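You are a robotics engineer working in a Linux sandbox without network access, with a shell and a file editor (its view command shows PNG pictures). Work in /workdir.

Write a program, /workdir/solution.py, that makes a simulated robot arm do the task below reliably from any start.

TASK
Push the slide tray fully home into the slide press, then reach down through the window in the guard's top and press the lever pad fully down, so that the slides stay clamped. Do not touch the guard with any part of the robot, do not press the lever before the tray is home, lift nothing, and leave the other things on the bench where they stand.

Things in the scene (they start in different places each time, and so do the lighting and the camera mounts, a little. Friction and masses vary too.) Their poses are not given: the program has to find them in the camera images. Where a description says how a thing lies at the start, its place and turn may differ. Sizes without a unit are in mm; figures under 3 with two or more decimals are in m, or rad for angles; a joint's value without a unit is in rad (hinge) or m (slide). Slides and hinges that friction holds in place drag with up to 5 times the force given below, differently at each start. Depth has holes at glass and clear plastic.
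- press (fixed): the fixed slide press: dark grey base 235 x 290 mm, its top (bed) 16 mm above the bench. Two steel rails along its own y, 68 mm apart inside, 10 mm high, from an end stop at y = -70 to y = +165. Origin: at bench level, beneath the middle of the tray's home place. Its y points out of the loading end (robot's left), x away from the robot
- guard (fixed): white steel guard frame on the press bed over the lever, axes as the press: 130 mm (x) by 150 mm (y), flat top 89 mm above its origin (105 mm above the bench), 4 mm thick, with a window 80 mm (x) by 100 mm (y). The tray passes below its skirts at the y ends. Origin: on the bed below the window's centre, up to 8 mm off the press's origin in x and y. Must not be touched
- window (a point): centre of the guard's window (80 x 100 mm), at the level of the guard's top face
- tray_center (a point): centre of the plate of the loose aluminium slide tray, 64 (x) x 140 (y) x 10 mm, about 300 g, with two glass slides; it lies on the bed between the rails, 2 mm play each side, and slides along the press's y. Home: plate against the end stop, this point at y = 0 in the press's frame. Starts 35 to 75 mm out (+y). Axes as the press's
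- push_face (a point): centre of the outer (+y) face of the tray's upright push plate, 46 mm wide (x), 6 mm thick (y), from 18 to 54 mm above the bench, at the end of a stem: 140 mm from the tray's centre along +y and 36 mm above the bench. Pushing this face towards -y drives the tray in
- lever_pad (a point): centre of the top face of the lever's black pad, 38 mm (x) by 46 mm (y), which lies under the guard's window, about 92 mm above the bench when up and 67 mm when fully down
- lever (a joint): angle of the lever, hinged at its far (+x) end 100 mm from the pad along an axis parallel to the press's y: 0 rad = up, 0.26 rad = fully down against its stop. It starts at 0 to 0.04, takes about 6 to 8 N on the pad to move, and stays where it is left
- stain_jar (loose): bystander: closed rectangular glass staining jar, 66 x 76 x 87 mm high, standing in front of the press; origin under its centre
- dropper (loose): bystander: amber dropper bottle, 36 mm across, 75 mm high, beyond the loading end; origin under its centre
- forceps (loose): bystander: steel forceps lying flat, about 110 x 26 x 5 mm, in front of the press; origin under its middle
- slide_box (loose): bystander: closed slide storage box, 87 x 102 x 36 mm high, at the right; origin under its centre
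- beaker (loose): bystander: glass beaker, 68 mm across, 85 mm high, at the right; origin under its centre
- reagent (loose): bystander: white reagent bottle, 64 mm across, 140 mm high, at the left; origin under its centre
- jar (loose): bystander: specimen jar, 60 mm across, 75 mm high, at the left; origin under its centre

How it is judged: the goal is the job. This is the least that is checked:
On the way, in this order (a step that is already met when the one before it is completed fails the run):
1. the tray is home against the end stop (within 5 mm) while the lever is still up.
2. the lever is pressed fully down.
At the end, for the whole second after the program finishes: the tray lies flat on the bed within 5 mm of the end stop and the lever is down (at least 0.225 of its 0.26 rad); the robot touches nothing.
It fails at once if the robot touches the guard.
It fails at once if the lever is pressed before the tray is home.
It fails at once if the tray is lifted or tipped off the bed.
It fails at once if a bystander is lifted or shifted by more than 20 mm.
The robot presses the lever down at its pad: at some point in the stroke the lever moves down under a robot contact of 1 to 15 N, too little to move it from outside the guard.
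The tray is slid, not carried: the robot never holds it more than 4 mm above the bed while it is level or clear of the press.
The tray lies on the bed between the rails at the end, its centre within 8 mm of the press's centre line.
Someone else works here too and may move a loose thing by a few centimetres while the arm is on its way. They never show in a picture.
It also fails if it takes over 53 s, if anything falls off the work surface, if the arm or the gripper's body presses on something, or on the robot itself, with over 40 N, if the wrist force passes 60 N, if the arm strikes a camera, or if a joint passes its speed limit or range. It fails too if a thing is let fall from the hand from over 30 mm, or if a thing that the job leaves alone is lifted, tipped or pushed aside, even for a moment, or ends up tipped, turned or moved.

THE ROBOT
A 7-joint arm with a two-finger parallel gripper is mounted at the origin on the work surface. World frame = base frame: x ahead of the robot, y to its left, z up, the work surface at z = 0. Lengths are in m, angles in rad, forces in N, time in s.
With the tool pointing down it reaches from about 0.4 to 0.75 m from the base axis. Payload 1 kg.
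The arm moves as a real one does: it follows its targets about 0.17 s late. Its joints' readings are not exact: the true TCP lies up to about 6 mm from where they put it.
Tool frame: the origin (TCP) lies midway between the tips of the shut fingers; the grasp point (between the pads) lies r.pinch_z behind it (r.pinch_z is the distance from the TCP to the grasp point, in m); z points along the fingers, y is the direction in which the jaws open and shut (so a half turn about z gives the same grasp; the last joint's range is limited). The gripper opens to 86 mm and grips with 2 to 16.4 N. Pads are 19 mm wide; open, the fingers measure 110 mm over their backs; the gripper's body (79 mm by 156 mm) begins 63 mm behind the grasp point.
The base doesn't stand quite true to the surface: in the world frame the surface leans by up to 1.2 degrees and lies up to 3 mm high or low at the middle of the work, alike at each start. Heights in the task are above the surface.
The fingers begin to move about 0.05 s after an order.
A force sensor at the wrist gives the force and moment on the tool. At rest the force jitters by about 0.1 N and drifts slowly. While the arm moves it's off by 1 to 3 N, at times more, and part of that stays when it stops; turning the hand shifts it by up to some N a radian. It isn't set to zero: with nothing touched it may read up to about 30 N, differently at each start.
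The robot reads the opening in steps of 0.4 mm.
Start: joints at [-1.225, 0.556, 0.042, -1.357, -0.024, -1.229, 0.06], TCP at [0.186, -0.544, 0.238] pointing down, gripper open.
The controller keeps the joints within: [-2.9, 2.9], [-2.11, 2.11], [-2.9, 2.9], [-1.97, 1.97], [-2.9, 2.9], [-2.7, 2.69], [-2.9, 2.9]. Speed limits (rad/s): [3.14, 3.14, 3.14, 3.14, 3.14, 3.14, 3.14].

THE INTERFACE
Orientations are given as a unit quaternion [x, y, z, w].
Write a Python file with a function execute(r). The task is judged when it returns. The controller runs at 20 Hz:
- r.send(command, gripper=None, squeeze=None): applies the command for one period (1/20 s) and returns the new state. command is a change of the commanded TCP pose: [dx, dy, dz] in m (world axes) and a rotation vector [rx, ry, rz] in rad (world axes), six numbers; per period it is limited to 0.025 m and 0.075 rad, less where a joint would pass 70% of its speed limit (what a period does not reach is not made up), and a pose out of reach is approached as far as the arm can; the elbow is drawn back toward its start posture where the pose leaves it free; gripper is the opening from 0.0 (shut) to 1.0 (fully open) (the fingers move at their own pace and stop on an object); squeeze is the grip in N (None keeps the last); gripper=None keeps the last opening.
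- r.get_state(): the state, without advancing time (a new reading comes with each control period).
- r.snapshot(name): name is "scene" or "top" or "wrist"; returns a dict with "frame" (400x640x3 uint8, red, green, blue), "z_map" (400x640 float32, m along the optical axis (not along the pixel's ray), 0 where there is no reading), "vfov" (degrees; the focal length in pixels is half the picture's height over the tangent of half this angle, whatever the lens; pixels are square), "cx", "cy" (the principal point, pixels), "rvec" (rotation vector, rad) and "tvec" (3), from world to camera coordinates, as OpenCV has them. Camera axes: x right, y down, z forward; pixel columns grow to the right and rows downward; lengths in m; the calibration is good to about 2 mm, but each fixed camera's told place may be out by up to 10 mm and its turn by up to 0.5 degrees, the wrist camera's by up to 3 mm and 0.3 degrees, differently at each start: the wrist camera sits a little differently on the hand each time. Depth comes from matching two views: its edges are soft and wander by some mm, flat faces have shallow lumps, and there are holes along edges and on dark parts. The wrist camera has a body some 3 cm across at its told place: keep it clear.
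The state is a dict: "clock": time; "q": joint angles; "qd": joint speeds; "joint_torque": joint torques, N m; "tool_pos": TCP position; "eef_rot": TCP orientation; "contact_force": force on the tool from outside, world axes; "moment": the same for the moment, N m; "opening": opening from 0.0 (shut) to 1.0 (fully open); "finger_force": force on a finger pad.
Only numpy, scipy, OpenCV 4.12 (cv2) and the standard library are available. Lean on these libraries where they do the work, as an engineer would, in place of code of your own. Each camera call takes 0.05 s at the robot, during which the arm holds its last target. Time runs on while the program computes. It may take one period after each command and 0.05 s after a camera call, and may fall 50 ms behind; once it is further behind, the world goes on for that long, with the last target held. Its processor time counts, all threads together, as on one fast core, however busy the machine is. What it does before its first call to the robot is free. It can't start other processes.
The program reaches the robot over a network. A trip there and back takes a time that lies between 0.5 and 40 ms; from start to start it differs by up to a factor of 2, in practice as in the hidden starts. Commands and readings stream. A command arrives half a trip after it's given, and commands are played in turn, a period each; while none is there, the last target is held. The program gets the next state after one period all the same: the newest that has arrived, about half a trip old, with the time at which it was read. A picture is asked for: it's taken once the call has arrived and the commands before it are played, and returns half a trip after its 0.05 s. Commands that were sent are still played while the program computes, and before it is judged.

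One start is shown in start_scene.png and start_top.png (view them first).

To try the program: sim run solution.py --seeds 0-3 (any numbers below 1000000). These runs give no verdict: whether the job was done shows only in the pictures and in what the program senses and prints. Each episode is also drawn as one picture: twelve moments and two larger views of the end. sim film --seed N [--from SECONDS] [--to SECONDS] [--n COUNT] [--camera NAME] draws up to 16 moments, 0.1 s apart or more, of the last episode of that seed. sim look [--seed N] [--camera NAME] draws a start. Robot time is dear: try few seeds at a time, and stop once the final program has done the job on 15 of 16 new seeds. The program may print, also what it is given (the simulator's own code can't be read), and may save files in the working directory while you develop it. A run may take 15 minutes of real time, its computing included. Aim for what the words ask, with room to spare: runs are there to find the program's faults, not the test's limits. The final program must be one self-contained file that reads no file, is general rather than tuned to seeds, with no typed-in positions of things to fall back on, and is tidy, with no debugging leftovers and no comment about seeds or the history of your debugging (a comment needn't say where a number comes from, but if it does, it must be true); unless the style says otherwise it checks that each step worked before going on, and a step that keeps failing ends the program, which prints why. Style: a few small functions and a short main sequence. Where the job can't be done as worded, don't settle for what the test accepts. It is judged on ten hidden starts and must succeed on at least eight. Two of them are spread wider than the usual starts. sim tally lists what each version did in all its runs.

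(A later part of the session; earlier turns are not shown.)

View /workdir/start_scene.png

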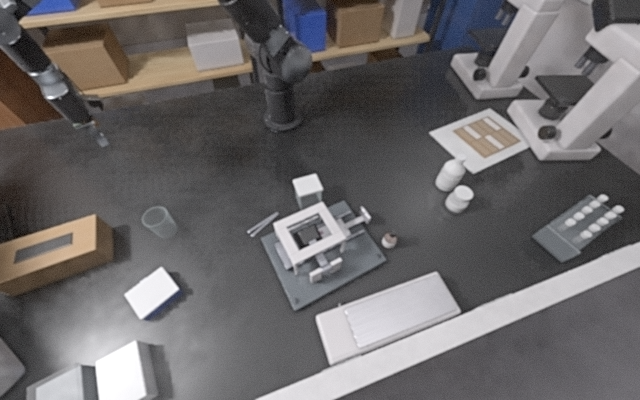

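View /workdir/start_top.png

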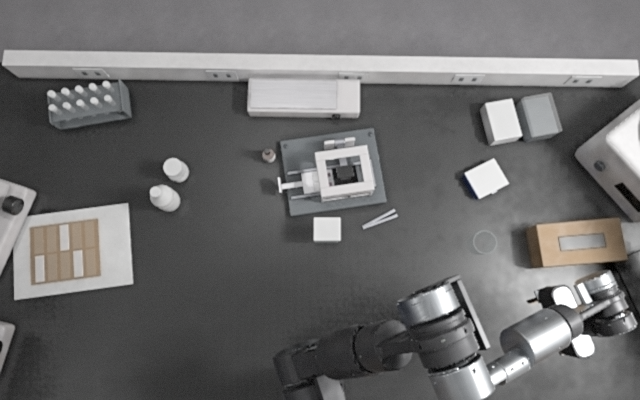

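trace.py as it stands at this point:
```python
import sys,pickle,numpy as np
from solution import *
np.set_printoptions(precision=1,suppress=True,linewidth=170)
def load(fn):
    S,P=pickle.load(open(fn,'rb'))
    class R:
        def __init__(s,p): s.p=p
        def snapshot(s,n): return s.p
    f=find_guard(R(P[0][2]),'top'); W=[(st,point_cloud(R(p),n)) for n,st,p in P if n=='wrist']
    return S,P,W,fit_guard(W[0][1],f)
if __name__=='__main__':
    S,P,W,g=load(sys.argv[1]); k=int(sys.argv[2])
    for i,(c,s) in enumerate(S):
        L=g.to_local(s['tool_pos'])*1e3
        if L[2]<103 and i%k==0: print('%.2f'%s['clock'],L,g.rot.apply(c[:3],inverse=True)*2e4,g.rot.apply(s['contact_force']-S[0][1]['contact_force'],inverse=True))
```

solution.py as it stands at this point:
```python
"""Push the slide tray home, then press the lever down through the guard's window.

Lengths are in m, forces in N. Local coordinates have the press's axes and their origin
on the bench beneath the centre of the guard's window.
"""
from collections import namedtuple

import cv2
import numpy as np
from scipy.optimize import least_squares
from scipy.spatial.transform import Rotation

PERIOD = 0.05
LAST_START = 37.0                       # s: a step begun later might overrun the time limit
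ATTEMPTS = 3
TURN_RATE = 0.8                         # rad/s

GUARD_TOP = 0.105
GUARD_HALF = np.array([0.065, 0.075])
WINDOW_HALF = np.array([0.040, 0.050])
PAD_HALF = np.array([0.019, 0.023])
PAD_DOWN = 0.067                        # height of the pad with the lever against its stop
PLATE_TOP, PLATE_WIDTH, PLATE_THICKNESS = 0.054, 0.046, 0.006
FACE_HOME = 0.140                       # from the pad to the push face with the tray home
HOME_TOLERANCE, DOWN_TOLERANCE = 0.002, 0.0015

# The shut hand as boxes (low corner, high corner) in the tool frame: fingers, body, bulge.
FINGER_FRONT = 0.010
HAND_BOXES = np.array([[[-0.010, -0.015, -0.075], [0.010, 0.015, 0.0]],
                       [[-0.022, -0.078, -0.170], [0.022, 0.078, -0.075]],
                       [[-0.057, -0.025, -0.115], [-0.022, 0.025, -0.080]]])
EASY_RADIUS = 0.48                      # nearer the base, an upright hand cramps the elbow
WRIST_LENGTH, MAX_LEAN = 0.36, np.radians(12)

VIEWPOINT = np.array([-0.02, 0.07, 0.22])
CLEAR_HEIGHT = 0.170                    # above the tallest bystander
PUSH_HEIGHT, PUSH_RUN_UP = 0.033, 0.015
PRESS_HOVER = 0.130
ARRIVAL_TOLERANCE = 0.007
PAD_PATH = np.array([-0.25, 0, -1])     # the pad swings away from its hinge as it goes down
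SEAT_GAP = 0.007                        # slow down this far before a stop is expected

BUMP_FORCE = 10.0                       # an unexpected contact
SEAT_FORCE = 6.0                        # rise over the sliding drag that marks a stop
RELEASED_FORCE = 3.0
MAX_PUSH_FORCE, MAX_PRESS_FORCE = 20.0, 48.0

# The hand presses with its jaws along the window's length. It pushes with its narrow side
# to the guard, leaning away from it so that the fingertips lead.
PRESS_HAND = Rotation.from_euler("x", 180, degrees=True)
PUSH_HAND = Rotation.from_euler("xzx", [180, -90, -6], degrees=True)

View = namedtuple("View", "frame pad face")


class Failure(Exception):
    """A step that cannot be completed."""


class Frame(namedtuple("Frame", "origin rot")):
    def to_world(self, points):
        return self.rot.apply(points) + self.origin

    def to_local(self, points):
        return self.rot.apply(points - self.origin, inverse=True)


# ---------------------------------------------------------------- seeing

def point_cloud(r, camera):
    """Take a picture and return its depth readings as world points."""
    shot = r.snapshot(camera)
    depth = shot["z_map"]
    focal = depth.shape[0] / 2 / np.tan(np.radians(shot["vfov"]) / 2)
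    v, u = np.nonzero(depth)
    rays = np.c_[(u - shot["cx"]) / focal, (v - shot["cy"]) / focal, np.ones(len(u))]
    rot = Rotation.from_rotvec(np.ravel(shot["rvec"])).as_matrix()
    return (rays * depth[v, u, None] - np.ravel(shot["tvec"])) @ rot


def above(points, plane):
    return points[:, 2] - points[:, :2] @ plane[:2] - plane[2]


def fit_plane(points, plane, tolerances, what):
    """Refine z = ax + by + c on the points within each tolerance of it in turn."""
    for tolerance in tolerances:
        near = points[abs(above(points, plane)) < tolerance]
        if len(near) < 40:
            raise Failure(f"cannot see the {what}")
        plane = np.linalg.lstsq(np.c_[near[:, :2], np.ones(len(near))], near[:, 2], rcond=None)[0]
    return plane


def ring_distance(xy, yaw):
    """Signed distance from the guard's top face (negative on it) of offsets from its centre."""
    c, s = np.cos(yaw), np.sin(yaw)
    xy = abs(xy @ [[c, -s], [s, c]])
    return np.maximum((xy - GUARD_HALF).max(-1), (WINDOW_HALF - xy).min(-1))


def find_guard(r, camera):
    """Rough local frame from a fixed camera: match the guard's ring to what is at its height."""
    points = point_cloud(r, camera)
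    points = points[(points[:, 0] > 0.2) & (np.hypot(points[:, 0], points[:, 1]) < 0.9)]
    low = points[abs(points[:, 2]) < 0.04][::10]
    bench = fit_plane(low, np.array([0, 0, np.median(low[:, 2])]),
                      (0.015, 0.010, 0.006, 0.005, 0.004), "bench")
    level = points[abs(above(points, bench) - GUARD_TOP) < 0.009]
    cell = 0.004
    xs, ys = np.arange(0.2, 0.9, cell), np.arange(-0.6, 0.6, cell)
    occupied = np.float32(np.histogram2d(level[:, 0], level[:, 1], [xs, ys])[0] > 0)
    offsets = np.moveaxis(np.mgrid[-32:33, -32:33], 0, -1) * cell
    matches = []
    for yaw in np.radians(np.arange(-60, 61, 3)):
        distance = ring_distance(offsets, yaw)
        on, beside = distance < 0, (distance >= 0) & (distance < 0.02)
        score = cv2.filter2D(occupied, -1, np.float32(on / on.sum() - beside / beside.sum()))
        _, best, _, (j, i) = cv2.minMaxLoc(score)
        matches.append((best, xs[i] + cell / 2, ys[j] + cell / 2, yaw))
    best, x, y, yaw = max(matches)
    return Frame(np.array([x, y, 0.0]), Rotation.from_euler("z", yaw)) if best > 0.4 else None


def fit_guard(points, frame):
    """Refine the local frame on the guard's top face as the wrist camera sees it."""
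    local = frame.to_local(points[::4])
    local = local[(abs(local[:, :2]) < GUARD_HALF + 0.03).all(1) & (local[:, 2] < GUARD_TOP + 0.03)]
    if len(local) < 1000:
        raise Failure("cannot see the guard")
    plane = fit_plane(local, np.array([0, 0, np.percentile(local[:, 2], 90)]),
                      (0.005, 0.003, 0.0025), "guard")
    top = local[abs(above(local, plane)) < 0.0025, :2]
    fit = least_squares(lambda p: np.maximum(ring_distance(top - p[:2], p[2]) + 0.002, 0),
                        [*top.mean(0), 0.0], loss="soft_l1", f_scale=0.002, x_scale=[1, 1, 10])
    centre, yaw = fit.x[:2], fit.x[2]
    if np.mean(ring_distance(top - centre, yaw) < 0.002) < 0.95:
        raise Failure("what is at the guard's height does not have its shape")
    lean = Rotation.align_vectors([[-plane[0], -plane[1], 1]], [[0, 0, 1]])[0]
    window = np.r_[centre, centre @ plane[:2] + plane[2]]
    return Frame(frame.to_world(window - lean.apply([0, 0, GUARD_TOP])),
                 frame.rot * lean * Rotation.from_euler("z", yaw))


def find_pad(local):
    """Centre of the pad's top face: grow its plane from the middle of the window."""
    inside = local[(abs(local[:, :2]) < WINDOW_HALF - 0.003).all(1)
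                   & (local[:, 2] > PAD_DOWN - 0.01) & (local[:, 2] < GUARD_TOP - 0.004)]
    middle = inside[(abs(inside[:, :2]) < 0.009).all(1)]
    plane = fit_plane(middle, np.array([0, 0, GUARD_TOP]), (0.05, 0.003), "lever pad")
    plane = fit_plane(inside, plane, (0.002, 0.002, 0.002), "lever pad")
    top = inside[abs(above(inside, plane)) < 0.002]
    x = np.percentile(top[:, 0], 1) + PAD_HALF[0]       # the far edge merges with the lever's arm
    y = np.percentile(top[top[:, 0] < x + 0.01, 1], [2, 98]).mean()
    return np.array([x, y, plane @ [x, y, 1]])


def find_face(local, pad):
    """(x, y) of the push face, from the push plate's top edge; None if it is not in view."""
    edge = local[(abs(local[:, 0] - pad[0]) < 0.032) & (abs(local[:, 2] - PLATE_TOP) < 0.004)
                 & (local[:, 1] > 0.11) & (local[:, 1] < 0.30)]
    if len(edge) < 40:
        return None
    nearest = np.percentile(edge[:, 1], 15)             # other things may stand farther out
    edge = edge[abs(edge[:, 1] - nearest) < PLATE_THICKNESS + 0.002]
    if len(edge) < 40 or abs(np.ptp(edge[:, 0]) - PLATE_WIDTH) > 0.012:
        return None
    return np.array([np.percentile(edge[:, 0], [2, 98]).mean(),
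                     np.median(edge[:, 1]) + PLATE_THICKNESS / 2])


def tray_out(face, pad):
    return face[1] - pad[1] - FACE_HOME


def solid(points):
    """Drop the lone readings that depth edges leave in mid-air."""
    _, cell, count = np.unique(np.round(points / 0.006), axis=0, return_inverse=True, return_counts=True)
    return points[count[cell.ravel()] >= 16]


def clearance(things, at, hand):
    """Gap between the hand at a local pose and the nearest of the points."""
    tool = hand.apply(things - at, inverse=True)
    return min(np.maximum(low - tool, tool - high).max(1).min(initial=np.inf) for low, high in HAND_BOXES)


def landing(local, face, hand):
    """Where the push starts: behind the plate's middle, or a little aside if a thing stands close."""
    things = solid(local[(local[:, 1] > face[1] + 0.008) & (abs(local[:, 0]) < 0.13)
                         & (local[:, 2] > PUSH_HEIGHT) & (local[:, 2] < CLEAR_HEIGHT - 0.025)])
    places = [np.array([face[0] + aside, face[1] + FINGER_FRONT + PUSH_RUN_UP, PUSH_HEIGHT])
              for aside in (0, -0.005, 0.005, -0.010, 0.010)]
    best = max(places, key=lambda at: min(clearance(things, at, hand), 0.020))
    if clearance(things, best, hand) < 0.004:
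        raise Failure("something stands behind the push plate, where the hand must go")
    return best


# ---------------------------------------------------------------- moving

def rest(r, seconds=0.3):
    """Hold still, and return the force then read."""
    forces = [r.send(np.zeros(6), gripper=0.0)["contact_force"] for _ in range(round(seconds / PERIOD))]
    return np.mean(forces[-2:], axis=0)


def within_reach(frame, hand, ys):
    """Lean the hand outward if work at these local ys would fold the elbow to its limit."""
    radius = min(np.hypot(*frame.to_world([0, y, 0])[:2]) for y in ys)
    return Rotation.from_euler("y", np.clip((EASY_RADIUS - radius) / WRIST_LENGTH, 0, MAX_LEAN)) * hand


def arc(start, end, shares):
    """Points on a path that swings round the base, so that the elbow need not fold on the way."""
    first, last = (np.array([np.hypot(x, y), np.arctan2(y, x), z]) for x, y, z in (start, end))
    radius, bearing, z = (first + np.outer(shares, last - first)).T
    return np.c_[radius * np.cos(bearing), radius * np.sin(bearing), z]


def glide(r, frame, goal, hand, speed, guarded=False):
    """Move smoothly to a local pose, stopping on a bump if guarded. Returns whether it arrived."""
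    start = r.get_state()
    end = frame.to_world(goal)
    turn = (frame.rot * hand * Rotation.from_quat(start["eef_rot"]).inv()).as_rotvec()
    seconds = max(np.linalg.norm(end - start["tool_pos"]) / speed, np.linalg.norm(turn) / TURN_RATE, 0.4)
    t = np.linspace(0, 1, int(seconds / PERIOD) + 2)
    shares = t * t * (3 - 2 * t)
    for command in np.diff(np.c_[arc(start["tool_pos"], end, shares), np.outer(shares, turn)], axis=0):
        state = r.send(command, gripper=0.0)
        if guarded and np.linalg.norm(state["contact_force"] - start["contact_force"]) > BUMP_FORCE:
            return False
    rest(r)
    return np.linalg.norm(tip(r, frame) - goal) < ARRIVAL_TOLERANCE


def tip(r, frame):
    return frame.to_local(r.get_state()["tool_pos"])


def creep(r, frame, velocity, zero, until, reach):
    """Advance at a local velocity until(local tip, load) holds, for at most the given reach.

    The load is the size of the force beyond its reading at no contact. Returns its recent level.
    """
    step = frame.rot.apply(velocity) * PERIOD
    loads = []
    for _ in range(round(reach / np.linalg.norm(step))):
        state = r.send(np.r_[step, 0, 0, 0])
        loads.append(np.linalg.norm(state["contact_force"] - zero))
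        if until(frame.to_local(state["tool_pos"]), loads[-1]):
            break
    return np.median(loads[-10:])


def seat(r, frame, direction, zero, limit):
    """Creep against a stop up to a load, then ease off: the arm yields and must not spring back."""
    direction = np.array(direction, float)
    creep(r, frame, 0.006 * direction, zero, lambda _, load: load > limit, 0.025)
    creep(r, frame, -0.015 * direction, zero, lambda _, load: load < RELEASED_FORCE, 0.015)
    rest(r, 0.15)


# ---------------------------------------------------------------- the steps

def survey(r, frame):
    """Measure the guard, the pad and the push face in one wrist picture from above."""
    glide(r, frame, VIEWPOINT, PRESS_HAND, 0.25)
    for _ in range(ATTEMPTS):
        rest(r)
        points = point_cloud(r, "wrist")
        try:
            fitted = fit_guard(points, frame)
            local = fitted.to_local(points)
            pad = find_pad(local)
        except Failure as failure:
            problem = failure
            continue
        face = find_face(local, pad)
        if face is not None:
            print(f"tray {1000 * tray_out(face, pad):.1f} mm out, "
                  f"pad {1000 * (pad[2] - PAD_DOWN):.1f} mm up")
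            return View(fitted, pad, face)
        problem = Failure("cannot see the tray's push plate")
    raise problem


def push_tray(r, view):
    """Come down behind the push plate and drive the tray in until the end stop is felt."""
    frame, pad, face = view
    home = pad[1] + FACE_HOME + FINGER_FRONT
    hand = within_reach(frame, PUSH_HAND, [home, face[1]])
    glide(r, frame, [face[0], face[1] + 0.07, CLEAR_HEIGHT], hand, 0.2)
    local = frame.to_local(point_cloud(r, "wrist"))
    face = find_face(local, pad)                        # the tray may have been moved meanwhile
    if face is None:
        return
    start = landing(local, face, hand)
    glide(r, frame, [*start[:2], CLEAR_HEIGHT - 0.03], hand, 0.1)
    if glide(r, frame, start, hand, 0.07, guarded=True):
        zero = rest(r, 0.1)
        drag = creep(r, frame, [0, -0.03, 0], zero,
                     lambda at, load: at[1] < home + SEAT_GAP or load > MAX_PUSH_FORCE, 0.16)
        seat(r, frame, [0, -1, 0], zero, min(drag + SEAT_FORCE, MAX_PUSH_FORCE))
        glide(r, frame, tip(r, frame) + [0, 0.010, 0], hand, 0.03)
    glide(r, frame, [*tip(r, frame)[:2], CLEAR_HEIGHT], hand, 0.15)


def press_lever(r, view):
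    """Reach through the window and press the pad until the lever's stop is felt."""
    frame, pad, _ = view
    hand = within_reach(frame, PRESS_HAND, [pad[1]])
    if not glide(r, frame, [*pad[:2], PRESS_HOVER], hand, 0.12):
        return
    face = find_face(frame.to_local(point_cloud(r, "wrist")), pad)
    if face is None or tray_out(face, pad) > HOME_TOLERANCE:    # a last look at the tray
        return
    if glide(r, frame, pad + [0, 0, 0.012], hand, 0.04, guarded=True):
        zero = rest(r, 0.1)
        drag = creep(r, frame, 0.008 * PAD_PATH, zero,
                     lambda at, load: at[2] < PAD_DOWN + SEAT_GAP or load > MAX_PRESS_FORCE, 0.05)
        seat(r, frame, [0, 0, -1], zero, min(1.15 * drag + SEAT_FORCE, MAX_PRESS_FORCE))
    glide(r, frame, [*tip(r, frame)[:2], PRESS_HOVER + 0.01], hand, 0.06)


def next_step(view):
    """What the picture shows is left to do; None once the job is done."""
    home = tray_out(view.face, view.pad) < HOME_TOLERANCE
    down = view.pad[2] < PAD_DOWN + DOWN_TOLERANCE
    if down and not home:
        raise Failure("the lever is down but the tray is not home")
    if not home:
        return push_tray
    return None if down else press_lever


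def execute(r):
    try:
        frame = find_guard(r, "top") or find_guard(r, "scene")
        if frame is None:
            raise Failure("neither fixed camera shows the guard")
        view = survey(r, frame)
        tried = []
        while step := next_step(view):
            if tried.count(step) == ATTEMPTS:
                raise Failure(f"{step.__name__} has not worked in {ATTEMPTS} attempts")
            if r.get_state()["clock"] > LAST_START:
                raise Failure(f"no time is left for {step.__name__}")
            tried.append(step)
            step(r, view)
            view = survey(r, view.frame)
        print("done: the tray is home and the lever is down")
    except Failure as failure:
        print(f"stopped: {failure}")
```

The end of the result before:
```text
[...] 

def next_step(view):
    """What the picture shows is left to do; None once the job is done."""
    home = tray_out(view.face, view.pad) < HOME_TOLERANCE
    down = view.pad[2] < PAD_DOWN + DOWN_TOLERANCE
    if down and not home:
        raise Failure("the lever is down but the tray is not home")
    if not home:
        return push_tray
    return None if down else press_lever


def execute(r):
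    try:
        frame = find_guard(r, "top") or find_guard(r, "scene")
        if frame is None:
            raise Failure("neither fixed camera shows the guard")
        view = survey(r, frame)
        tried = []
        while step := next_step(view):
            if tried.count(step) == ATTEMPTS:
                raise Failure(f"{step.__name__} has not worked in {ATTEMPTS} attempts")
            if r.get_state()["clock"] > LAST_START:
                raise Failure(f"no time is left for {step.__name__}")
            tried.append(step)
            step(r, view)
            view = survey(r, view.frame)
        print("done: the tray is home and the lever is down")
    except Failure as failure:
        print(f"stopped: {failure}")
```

```bash
cd /workdir; python3 - <<'E'
s=open('solution.py').read()
def rep(a,b):
    global s
    assert s.count(a)==1,a
    s=s.replace(a,b)
rep("""# The shut hand as boxes (low corner, high corner) in the tool frame: fingers, body, bulge.
FINGER_FRONT = 0.010
""","""FINGER_FRONT = 0.010                    # from the TCP to the side of the fingers that pushes
# The shut hand as boxes (low corner, high corner) in the tool frame: fingers, body, bulge.
""")
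rep("middle = inside[(abs(inside[:, :2]) < 0.009).all(1)]","middle = inside[(abs(inside[:, :2] - [0.003, 0]) < [0.006, 0.011]).all(1)]")
rep("""    if len(edge) < 40 or abs(np.ptp(edge[:, 0]) - PLATE_WIDTH) > 0.012:
        return None
    return np.array([np.percentile(edge[:, 0], [2, 98]).mean(),
                     np.median(edge[:, 1]) + PLATE_THICKNESS / 2])
""","""    if len(edge) < 40:
        return None
    ends = np.percentile(edge[:, 0], [2, 98])
    if abs(np.ptp(ends) - PLATE_WIDTH) > 0.012:
        return None
    return np.array([ends.mean(), np.median(edge[:, 1]) + PLATE_THICKNESS / 2])
""")
rep("""    if not glide(r, frame, [*pad[:2], PRESS_HOVER], hand, 0.12):""","""    aim = 0.7 * pad[:2]                                 # on the pad, a little toward the window's centre
    if not glide(r, frame, [*aim, PRESS_HOVER], hand, 0.12):""")
rep("glide(r, frame, pad + [0, 0, 0.012], hand","glide(r, frame, [*aim, pad[2] + 0.012], hand")
open('solution.py','w').write(s)
E
python3 - <<'E'
from trace import *
import glob
rng=np.random.default_rng(0)
for fn in glob.glob('data/run*'):
    S,P,W,g=load(fn); worst=np.zeros(3); wg=0
    for st,pts in (W[0],W[-1]):
        L=g.to_local(pts); pad=find_pad(L); up=pad[2]>.08
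        L=L[(abs(L[:,:2])<WINDOW_HALF-.004).all(1)]
        for x in ((-4,15) if up else (-9,9)):
            for y in (-9,9):
                d=np.r_[np.array([x,y])*1e-3-pad[:2],0]
                worst=np.maximum(worst,abs(find_pad((L+d)[rng.random(len(L))<.5])-d-pad))
    for k in range(6):
        f=Frame(g.origin+rng.uniform(-1,1,3)*[.022,.022,.008],g.rot*Rotation.from_euler('xyz',rng.uniform(-1,1,3)*[1.5,1.5,7],degrees=True))
        wg=max(wg,np.linalg.norm(fit_guard(W[0][1],f).origin-g.origin))
    print(fn,'pad err',worst*1e3,'guard err %.1f'%(wg*1e3),[find_face(g.to_local(p),pad) is not None for s,p in W])
E
sim run solution.py --seeds 2001-2008
```

```text
data/run_5101.pkl pad err [0.2 0.2 0.1] guard err 0.0 [True, True, True, True, True]
data/run_4888.pkl pad err [0.5 0.2 0.1] guard err 0.0 [True, True, True, True, True]
data/run_5006.pkl pad err [0.2 0.1 0.1] guard err 0.0 [True, True, True, True, True]
data/run_4841.pkl pad err [0.6 0.2 0.1] guard err 0.0 [True, True, True, True, True]
data/run_5010.pkl pad err [0.5 0.2 0.1] guard err 0.0 [True, True, True, True, True]
data/run_4981.pkl pad err [0.1 0.2 0. ] guard err 0.0 [True, True, True, True, True, True, True, True, True]
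data/run_5167.pkl pad err [0.4 0.2 0.1] guard err 0.0 [True, True, True, True, True]
data/run_5161.pkl pad err [0.5 0.3 0.1] guard err 0.0 [True, True, True, True, True]
data/run_5069.pkl pad err [0.2 0.2 0. ] guard err 0.0 [True, True, True, True, True]
seed 2001: ran (30.75 s, 0.14 s of it while the program computed)
  peaks (forces smoothed over 0.04 s; joint_speed as a share of its limit): {'wrist_N': 19.1, 'joint_speed': 0.46}
  printed:
    tray 56.8 mm out, pad 22.9 mm up
    tray -1.4 mm out, pad 22.8 mm up
    tray -1.7 mm out, pad -0.1 mm up
    done: the tray is home and the lever is down
seed 2002: ran (30.67 s, 0.16 s of it while the program computed)
  peaks (forces smoothed over 0.04 s; joint_speed as a share of its limit): {'wrist_N': 19.25, 'joint_speed': 0.43}
  printed:
    tray 47.0 mm out, pad 24.1 mm up
    tray -1.5 mm out, pad 24.1 mm up
    tray -1.6 mm out, pad -0.2 mm up
    done: the tray is home and the lever is down
seed 2003: ran (31.04 s, 0.14 s of it while the program computed)
  peaks (forces smoothed over 0.04 s; joint_speed as a share of its limit): {'wrist_N': 14.43, 'joint_speed': 0.44}
  printed:
    tray 61.6 mm out, pad 23.8 mm up
    tray -1.6 mm out, pad 23.9 mm up
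    tray -1.3 mm out, pad -0.3 mm up
    done: the tray is home and the lever is down
seed 2004: ran (29.77 s, 0.15 s of it while the program computed)
  peaks (forces smoothed over 0.04 s; joint_speed as a share of its limit): {'wrist_N': 19.4, 'joint_speed': 0.46}
  printed:
    tray 51.4 mm out, pad 23.8 mm up
    tray -1.1 mm out, pad 23.8 mm up
    tray -0.8 mm out, pad -0.3 mm up
    done: the tray is home and the lever is down
seed 2005: ran (29.59 s, 0.12 s of it while the program computed)
  peaks (forces smoothed over 0.04 s; joint_speed as a share of its limit): {'wrist_N': 16.52, 'joint_speed': 0.45}
  printed:
    tray 47.4 mm out, pad 21.3 mm up
    tray -1.5 mm out, pad 21.4 mm up
    tray -1.4 mm out, pad -0.2 mm up
    done: the tray is home and the lever is down
seed 2006: ran (31.13 s, 0.12 s of it while the program computed)
  peaks (forces smoothed over 0.04 s; joint_speed as a share of its limit): {'wrist_N': 18.06, 'joint_speed': 0.43}
  printed:
    tray 68.0 mm out, pad 21.5 mm up
    tray -1.1 mm out, pad 21.5 mm up
    tray -1.0 mm out, pad -0.3 mm up
    done: the tray is home and the lever is down
seed 2007: ran (29.19 s, 0.13 s of it while the program computed)
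  peaks (forces smoothed over 0.04 s; joint_speed as a share of its limit): {'wrist_N': 18.42, 'joint_speed': 0.46}
  printed:
    tray 41.6 mm out, pad 23.8 mm up
    tray -1.1 mm out, pad 23.8 mm up
    tray -1.5 mm out, pad -0.2 mm up
    done: the tray is home and the lever is down
seed 2008: ran (30.18 s, 0.12 s of it while the program computed)
  peaks (forces smoothed over 0.04 s; joint_speed as a share of its limit): {'wrist_N': 16.04, 'joint_speed': 0.45}
  printed:
    tray 56.6 mm out, pad 21.2 mm up
    tray -1.9 mm out, pad 21.1 mm up
    tray -1.6 mm out, pad -0.1 mm up
    done: the tray is home and the lever is down
seed 2001 drawn, picture: /workdir/pics/film_22_2001.png
seed 2002 drawn, picture: /workdir/pics/film_22_2002.png
seed 2003 drawn, picture: /workdir/pics/film_22_2003.png
seed 2004 drawn, picture: /workdir/pics/film_22_2004.png
seed 2005 drawn, picture: /workdir/pics/film_22_2005.png
seed 2006 drawn, picture: /workdir/pics/film_22_2006.png
seed 2007 drawn, picture: /workdir/pics/film_22_2007.png
seed 2008 drawn, picture: /workdir/pics/film_22_2008.png
8 run
```

```bash
cd /workdir; sim run solution.py --seeds 2009-2016 | grep -v drawn; ls pics | grep film_ | tail -20; sim film --seed 2001 --from 0 --to 30 --n 2 --camera scene; python3 -c "
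import cv2,glob;print([(f,cv2.imread(f).shape) for f in glob.glob('pics/part*')])"
```

```text
seed 2009: ran (29.72 s, 0.16 s of it while the program computed)
  peaks (forces smoothed over 0.04 s; joint_speed as a share of its limit): {'wrist_N': 18.13, 'joint_speed': 0.44}
  printed:
    tray 37.7 mm out, pad 23.6 mm up
    tray -1.1 mm out, pad 23.6 mm up
    tray -1.3 mm out, pad -0.3 mm up
    done: the tray is home and the lever is down
seed 2010: ran (30.92 s, 0.16 s of it while the program computed)
  peaks (forces smoothed over 0.04 s; joint_speed as a share of its limit): {'wrist_N': 18.57, 'joint_speed': 0.41}
  printed:
    tray 44.1 mm out, pad 21.8 mm up
    tray -0.8 mm out, pad 21.7 mm up
    tray -0.9 mm out, pad -0.3 mm up
    done: the tray is home and the lever is down
seed 2011: ran (30.62 s, 0.15 s of it while the program computed)
  peaks (forces smoothed over 0.04 s; joint_speed as a share of its limit): {'wrist_N': 18.07, 'joint_speed': 0.43}
  printed:
    tray 51.9 mm out, pad 24.5 mm up
    tray -1.4 mm out, pad 24.5 mm up
    tray -1.7 mm out, pad -0.2 mm up
    done: the tray is home and the lever is down
seed 2012: ran (30.77 s, 0.15 s of it while the program computed)
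  peaks (forces smoothed over 0.04 s; joint_speed as a share of its limit): {'wrist_N': 18.76, 'joint_speed': 0.45}
  printed:
    tray 60.4 mm out, pad 23.2 mm up
    tray -0.9 mm out, pad 23.2 mm up
    tray -1.1 mm out, pad -0.3 mm up
    done: the tray is home and the lever is down
seed 2013: ran (29.2 s, 0.13 s of it while the program computed)
  peaks (forces smoothed over 0.04 s; joint_speed as a share of its limit): {'wrist_N': 15.55, 'joint_speed': 0.47}
  printed:
    tray 49.7 mm out, pad 24.5 mm up
    tray -1.4 mm out, pad 24.5 mm up
    tray -1.5 mm out, pad -0.2 mm up
    done: the tray is home and the lever is down
seed 2014: ran (31.38 s, 0.13 s of it while the program computed)
  peaks (forces smoothed over 0.04 s; joint_speed as a share of its limit): {'wrist_N': 18.79, 'joint_speed': 0.42}
  printed:
    tray 69.2 mm out, pad 21.8 mm up
    tray -1.3 mm out, pad 21.7 mm up
    tray -1.5 mm out, pad -0.2 mm up
    done: the tray is home and the lever is down
seed 2015: ran (30.9 s, 0.13 s of it while the program computed)
  peaks (forces smoothed over 0.04 s; joint_speed as a share of its limit): {'wrist_N': 18.24, 'joint_speed': 0.46}
  printed:
    tray 70.9 mm out, pad 21.3 mm up
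    tray -1.1 mm out, pad 21.4 mm up
    tray -1.0 mm out, pad -0.2 mm up
    done: the tray is home and the lever is down
seed 2016: ran (29.95 s, 0.15 s of it while the program computed)
  peaks (forces smoothed over 0.04 s; joint_speed as a share of its limit): {'wrist_N': 18.36, 'joint_speed': 0.44}
  printed:
    tray 45.8 mm out, pad 23.1 mm up
    tray -1.4 mm out, pad 23.1 mm up
    tray -1.3 mm out, pad -0.3 mm up
    done: the tray is home and the lever is down
8 run
film_22_2003.png
film_22_2004.png
film_22_2005.png
film_22_2006.png
film_22_2007.png
film_22_2008.png
film_30_2009.png
film_30_2010.png
film_30_2011.png
film_30_2012.png
film_30_2013.png
film_30_2014.png
film_30_2015.png
film_30_2016.png
film_4_4.png
film_5_0.png
film_9_1.png
film_9_2.png
film_9_3.png
film_9_4.png
picture: /workdir/pics/part_1_2001.png
[('pics/part_1_2001.png', (450, 1200, 3)), ('pics/part_0_116.png', (900, 1200, 3))]
```

```bash
cd /workdir; for s in $(seq 2001 2016); do sim film --seed $s --from 0 --to 60 --n 2 --camera scene; done | awk '{print $2}' > parts.txt; python3 - <<'E'
import cv2,numpy as np,glob
O=[]
for f in open('parts.txt'):
    I=cv2.imread(f.strip(),0); a,b=I[:,:600],I[:,600:]
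    O.append(np.dstack([b,b,a])[60:400,40:560])
cv2.imwrite('pics/a.png',np.vstack([np.hstack(O[i:i+4]) for i in range(0,16,4)]))
E=[cv2.resize(cv2.imread(glob.glob('pics/film_*_%d.png'%s)[0])[675:,:600],None,fx=.7,fy=.7,interpolation=cv2.INTER_AREA) for s in range(2001,2017)]
cv2.imwrite('pics/b.png',np.vstack([np.hstack(E[i:i+4]) for i in range(0,16,4)]))
E
sim tally
```

View /workdir/pics/a.png

View /workdir/pics/b.png

```text
version 1, probe0.py: 3 runs, on seeds 0-2; peak wrist force 0 N, highest fall 0 mm, largest shift of a thing to be left alone 0 mm
version 2, probe1.py: 1 runs, on seeds 4; peak wrist force 1 N, highest fall 0 mm, largest shift of a thing to be left alone 0 mm
version 3, dev.py: 1 runs, on seeds 0; peak wrist force 20 N, highest fall 0 mm, largest shift of a thing to be left alone 0 mm
version 4, dev.py: 4 runs, on seeds 1-4; peak wrist force 19 N, highest fall 0 mm, largest shift of a thing to be left alone 0 mm
version 5, dev.py: 3 runs, on seeds 108,116,123; peak wrist force 20 N, highest fall 0 mm, largest shift of a thing to be left alone 0 mm
version 6, dev.py: 1 runs, on seeds 108; peak wrist force 20 N, highest fall 0 mm, largest shift of a thing to be left alone 0 mm
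version 7, dev.py: 1 runs, on seeds 5; peak wrist force 18 N, highest fall 0 mm, largest shift of a thing to be left alone 0 mm
version 8, solution.py as it stands: 16 runs, on seeds 2001-2016; peak wrist force 19 N, highest fall 0 mm, largest shift of a thing to be left alone 0 mm
```

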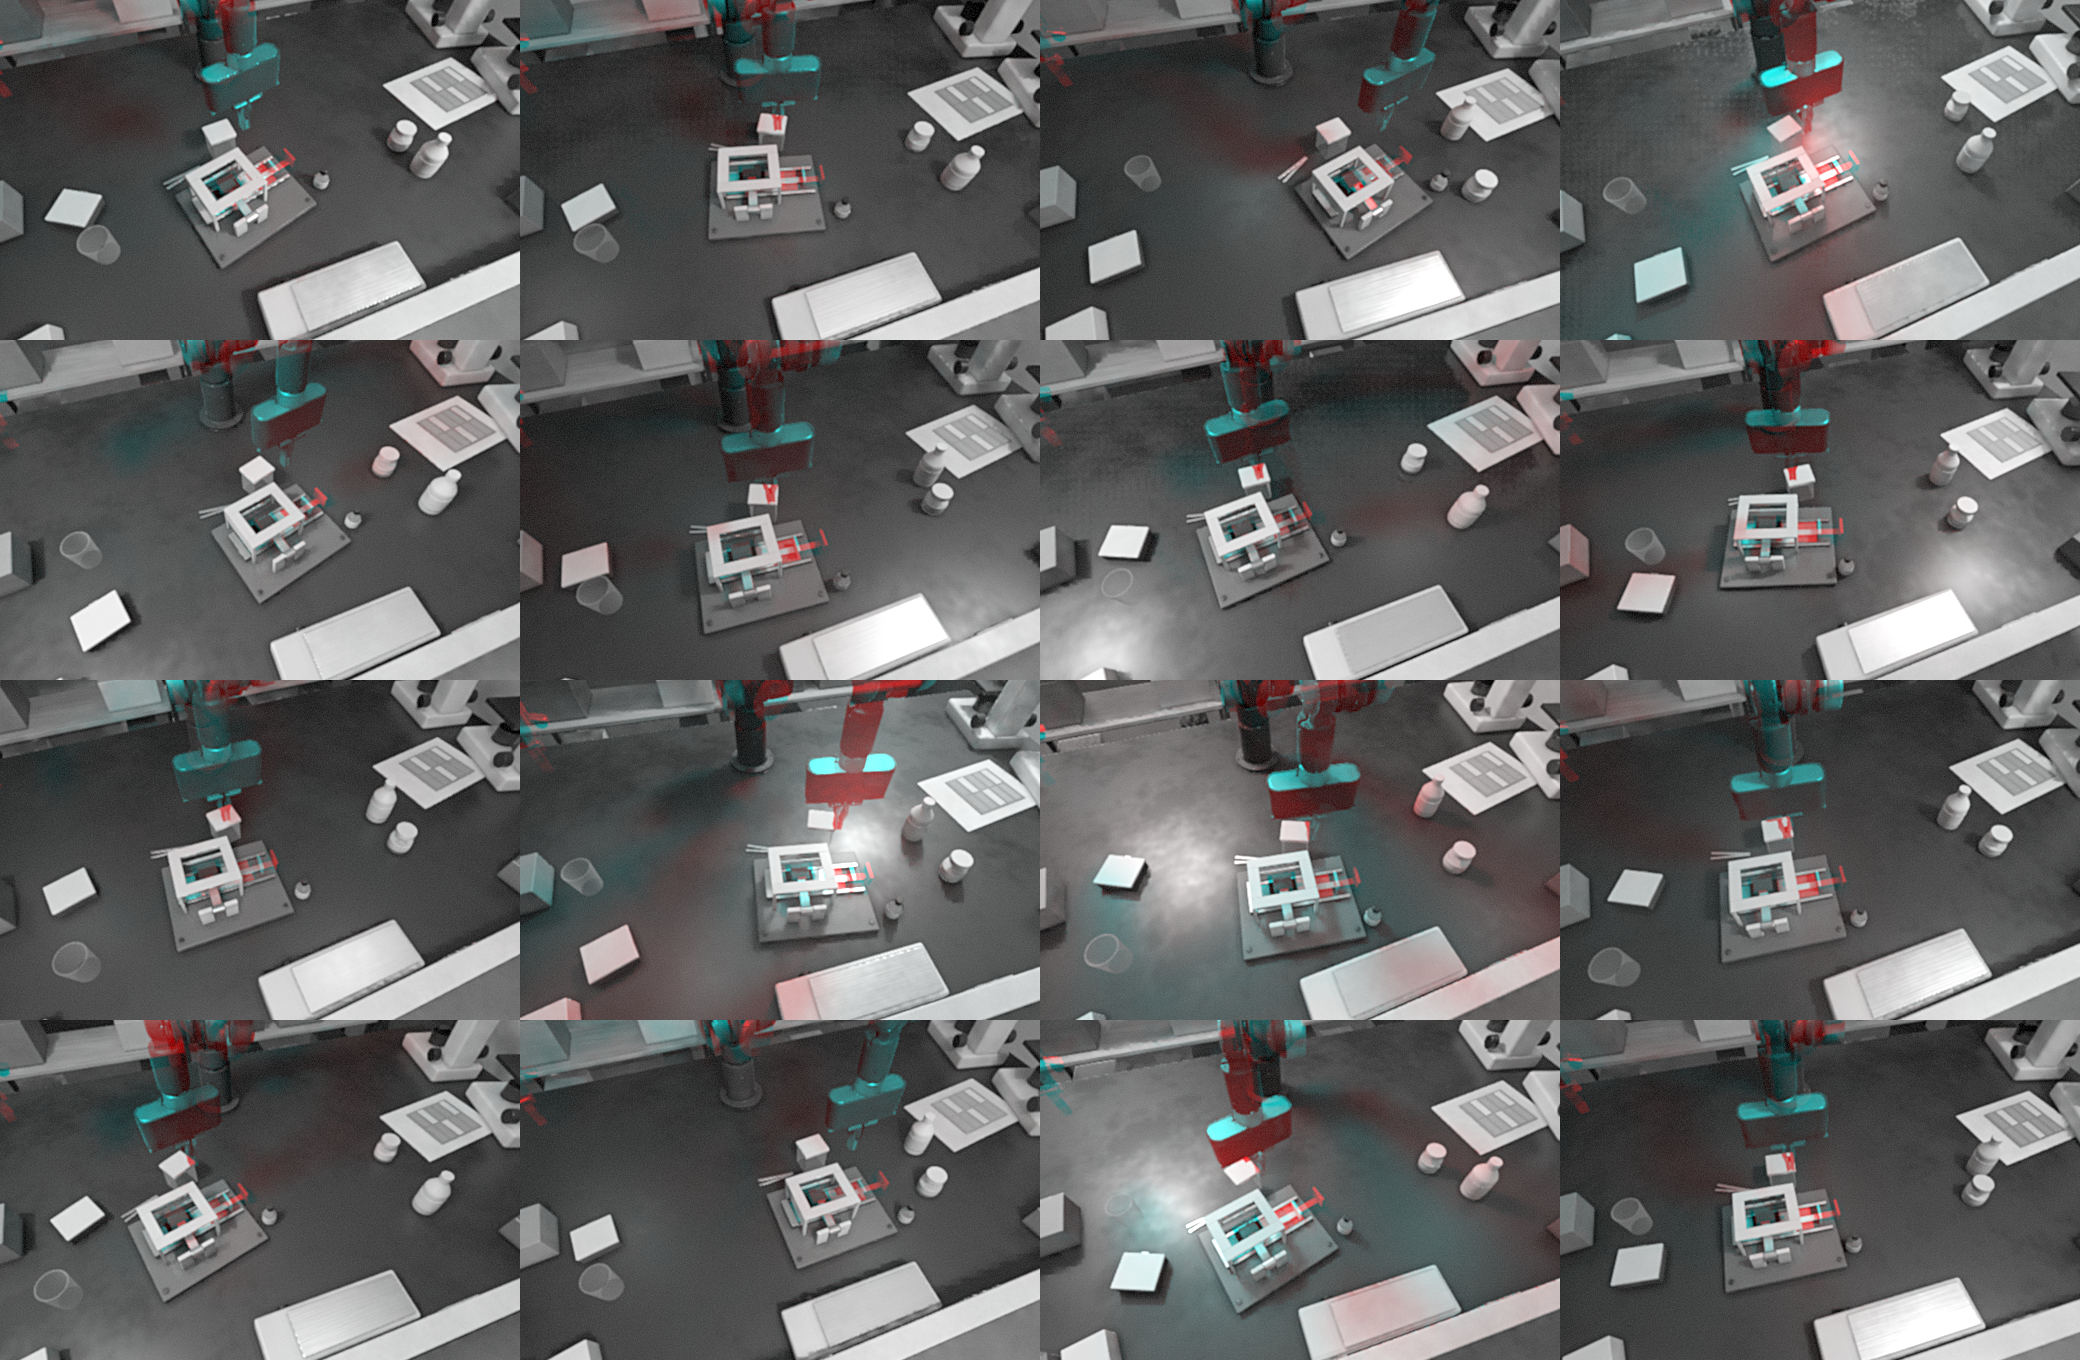

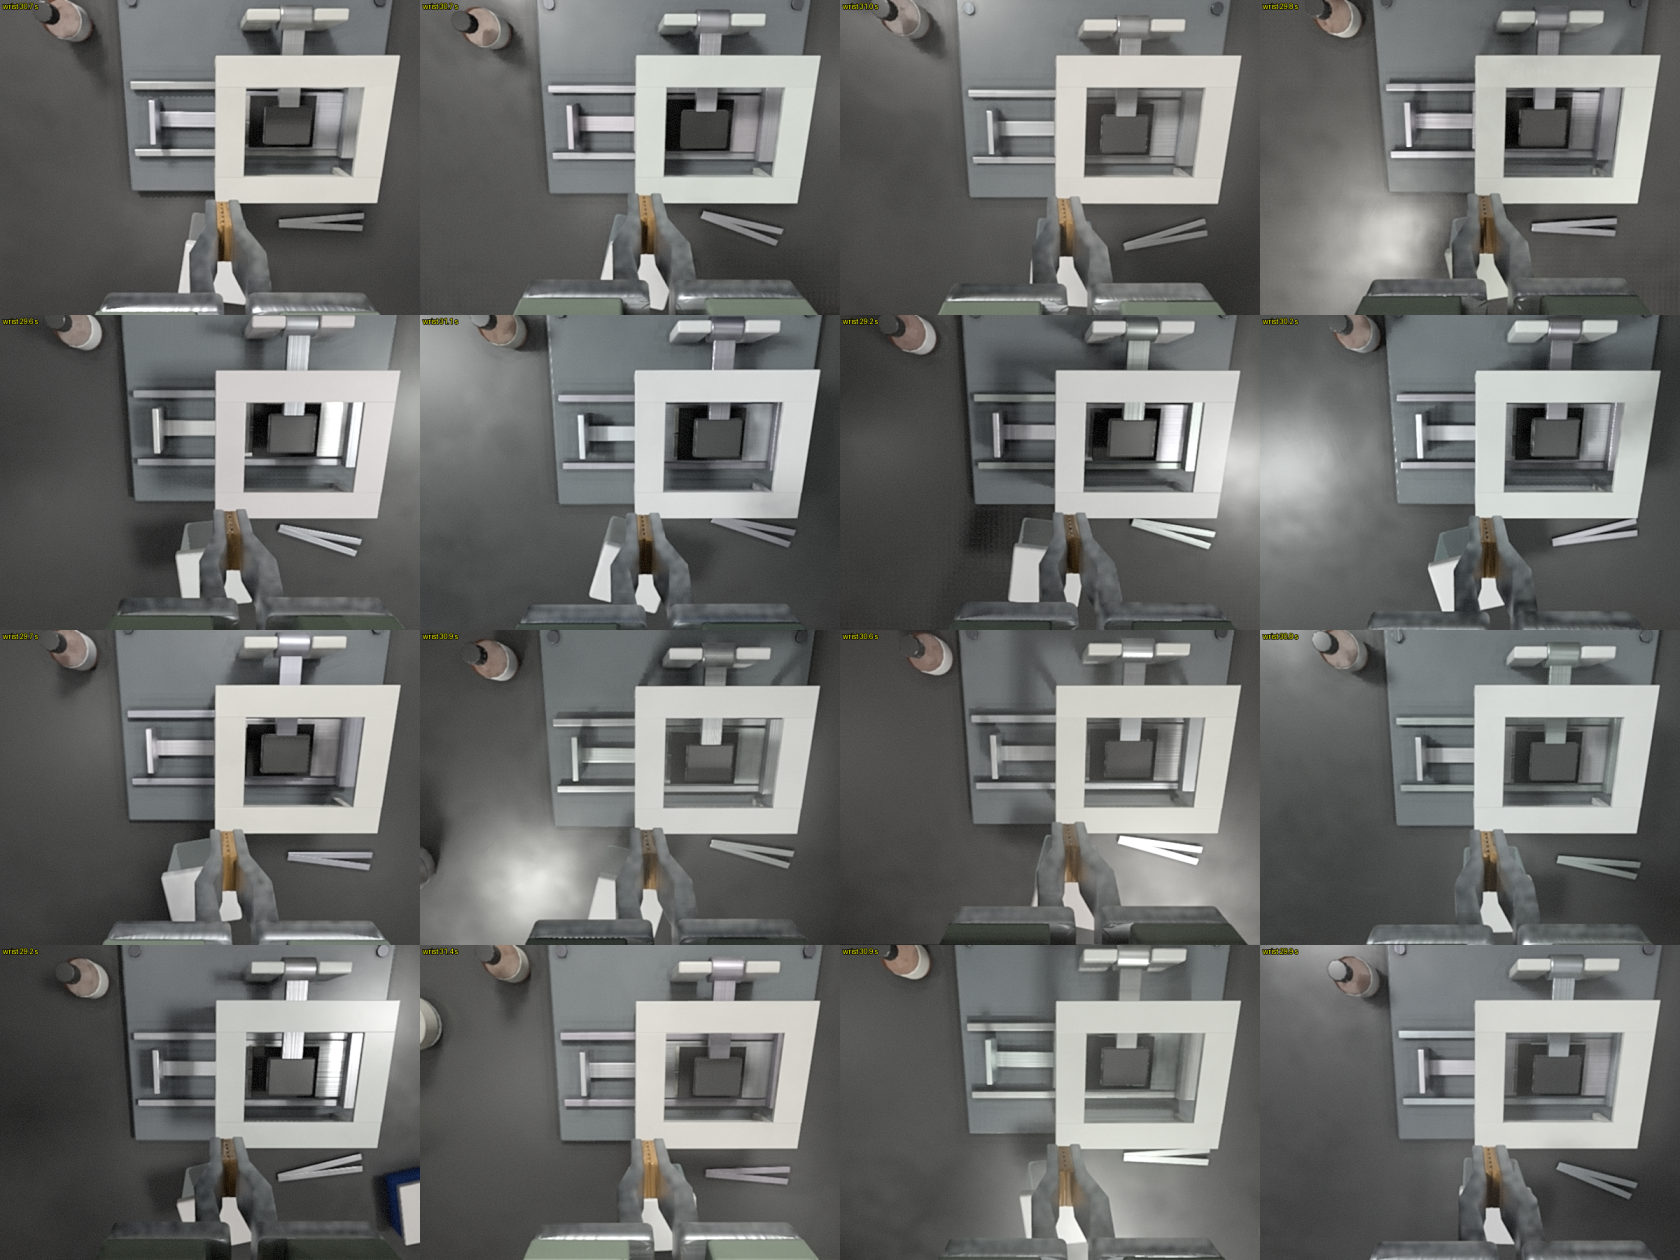

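```bash
cd /workdir; rm -rf probe0.py probe1.py dev.py inject.py harness_tail.py trace.py summ.py clr.py m.py v.py looks.txt parts.txt data __pycache__; ls; sim tally | tail -1
```

```text
pics
solution.py
start_scene.png
start_top.png
version 8, solution.py as it stands: 16 runs, on seeds 2001-2016; peak wrist force 19 N, highest fall 0 mm, largest shift of a thing to be left alone 0 mm
```

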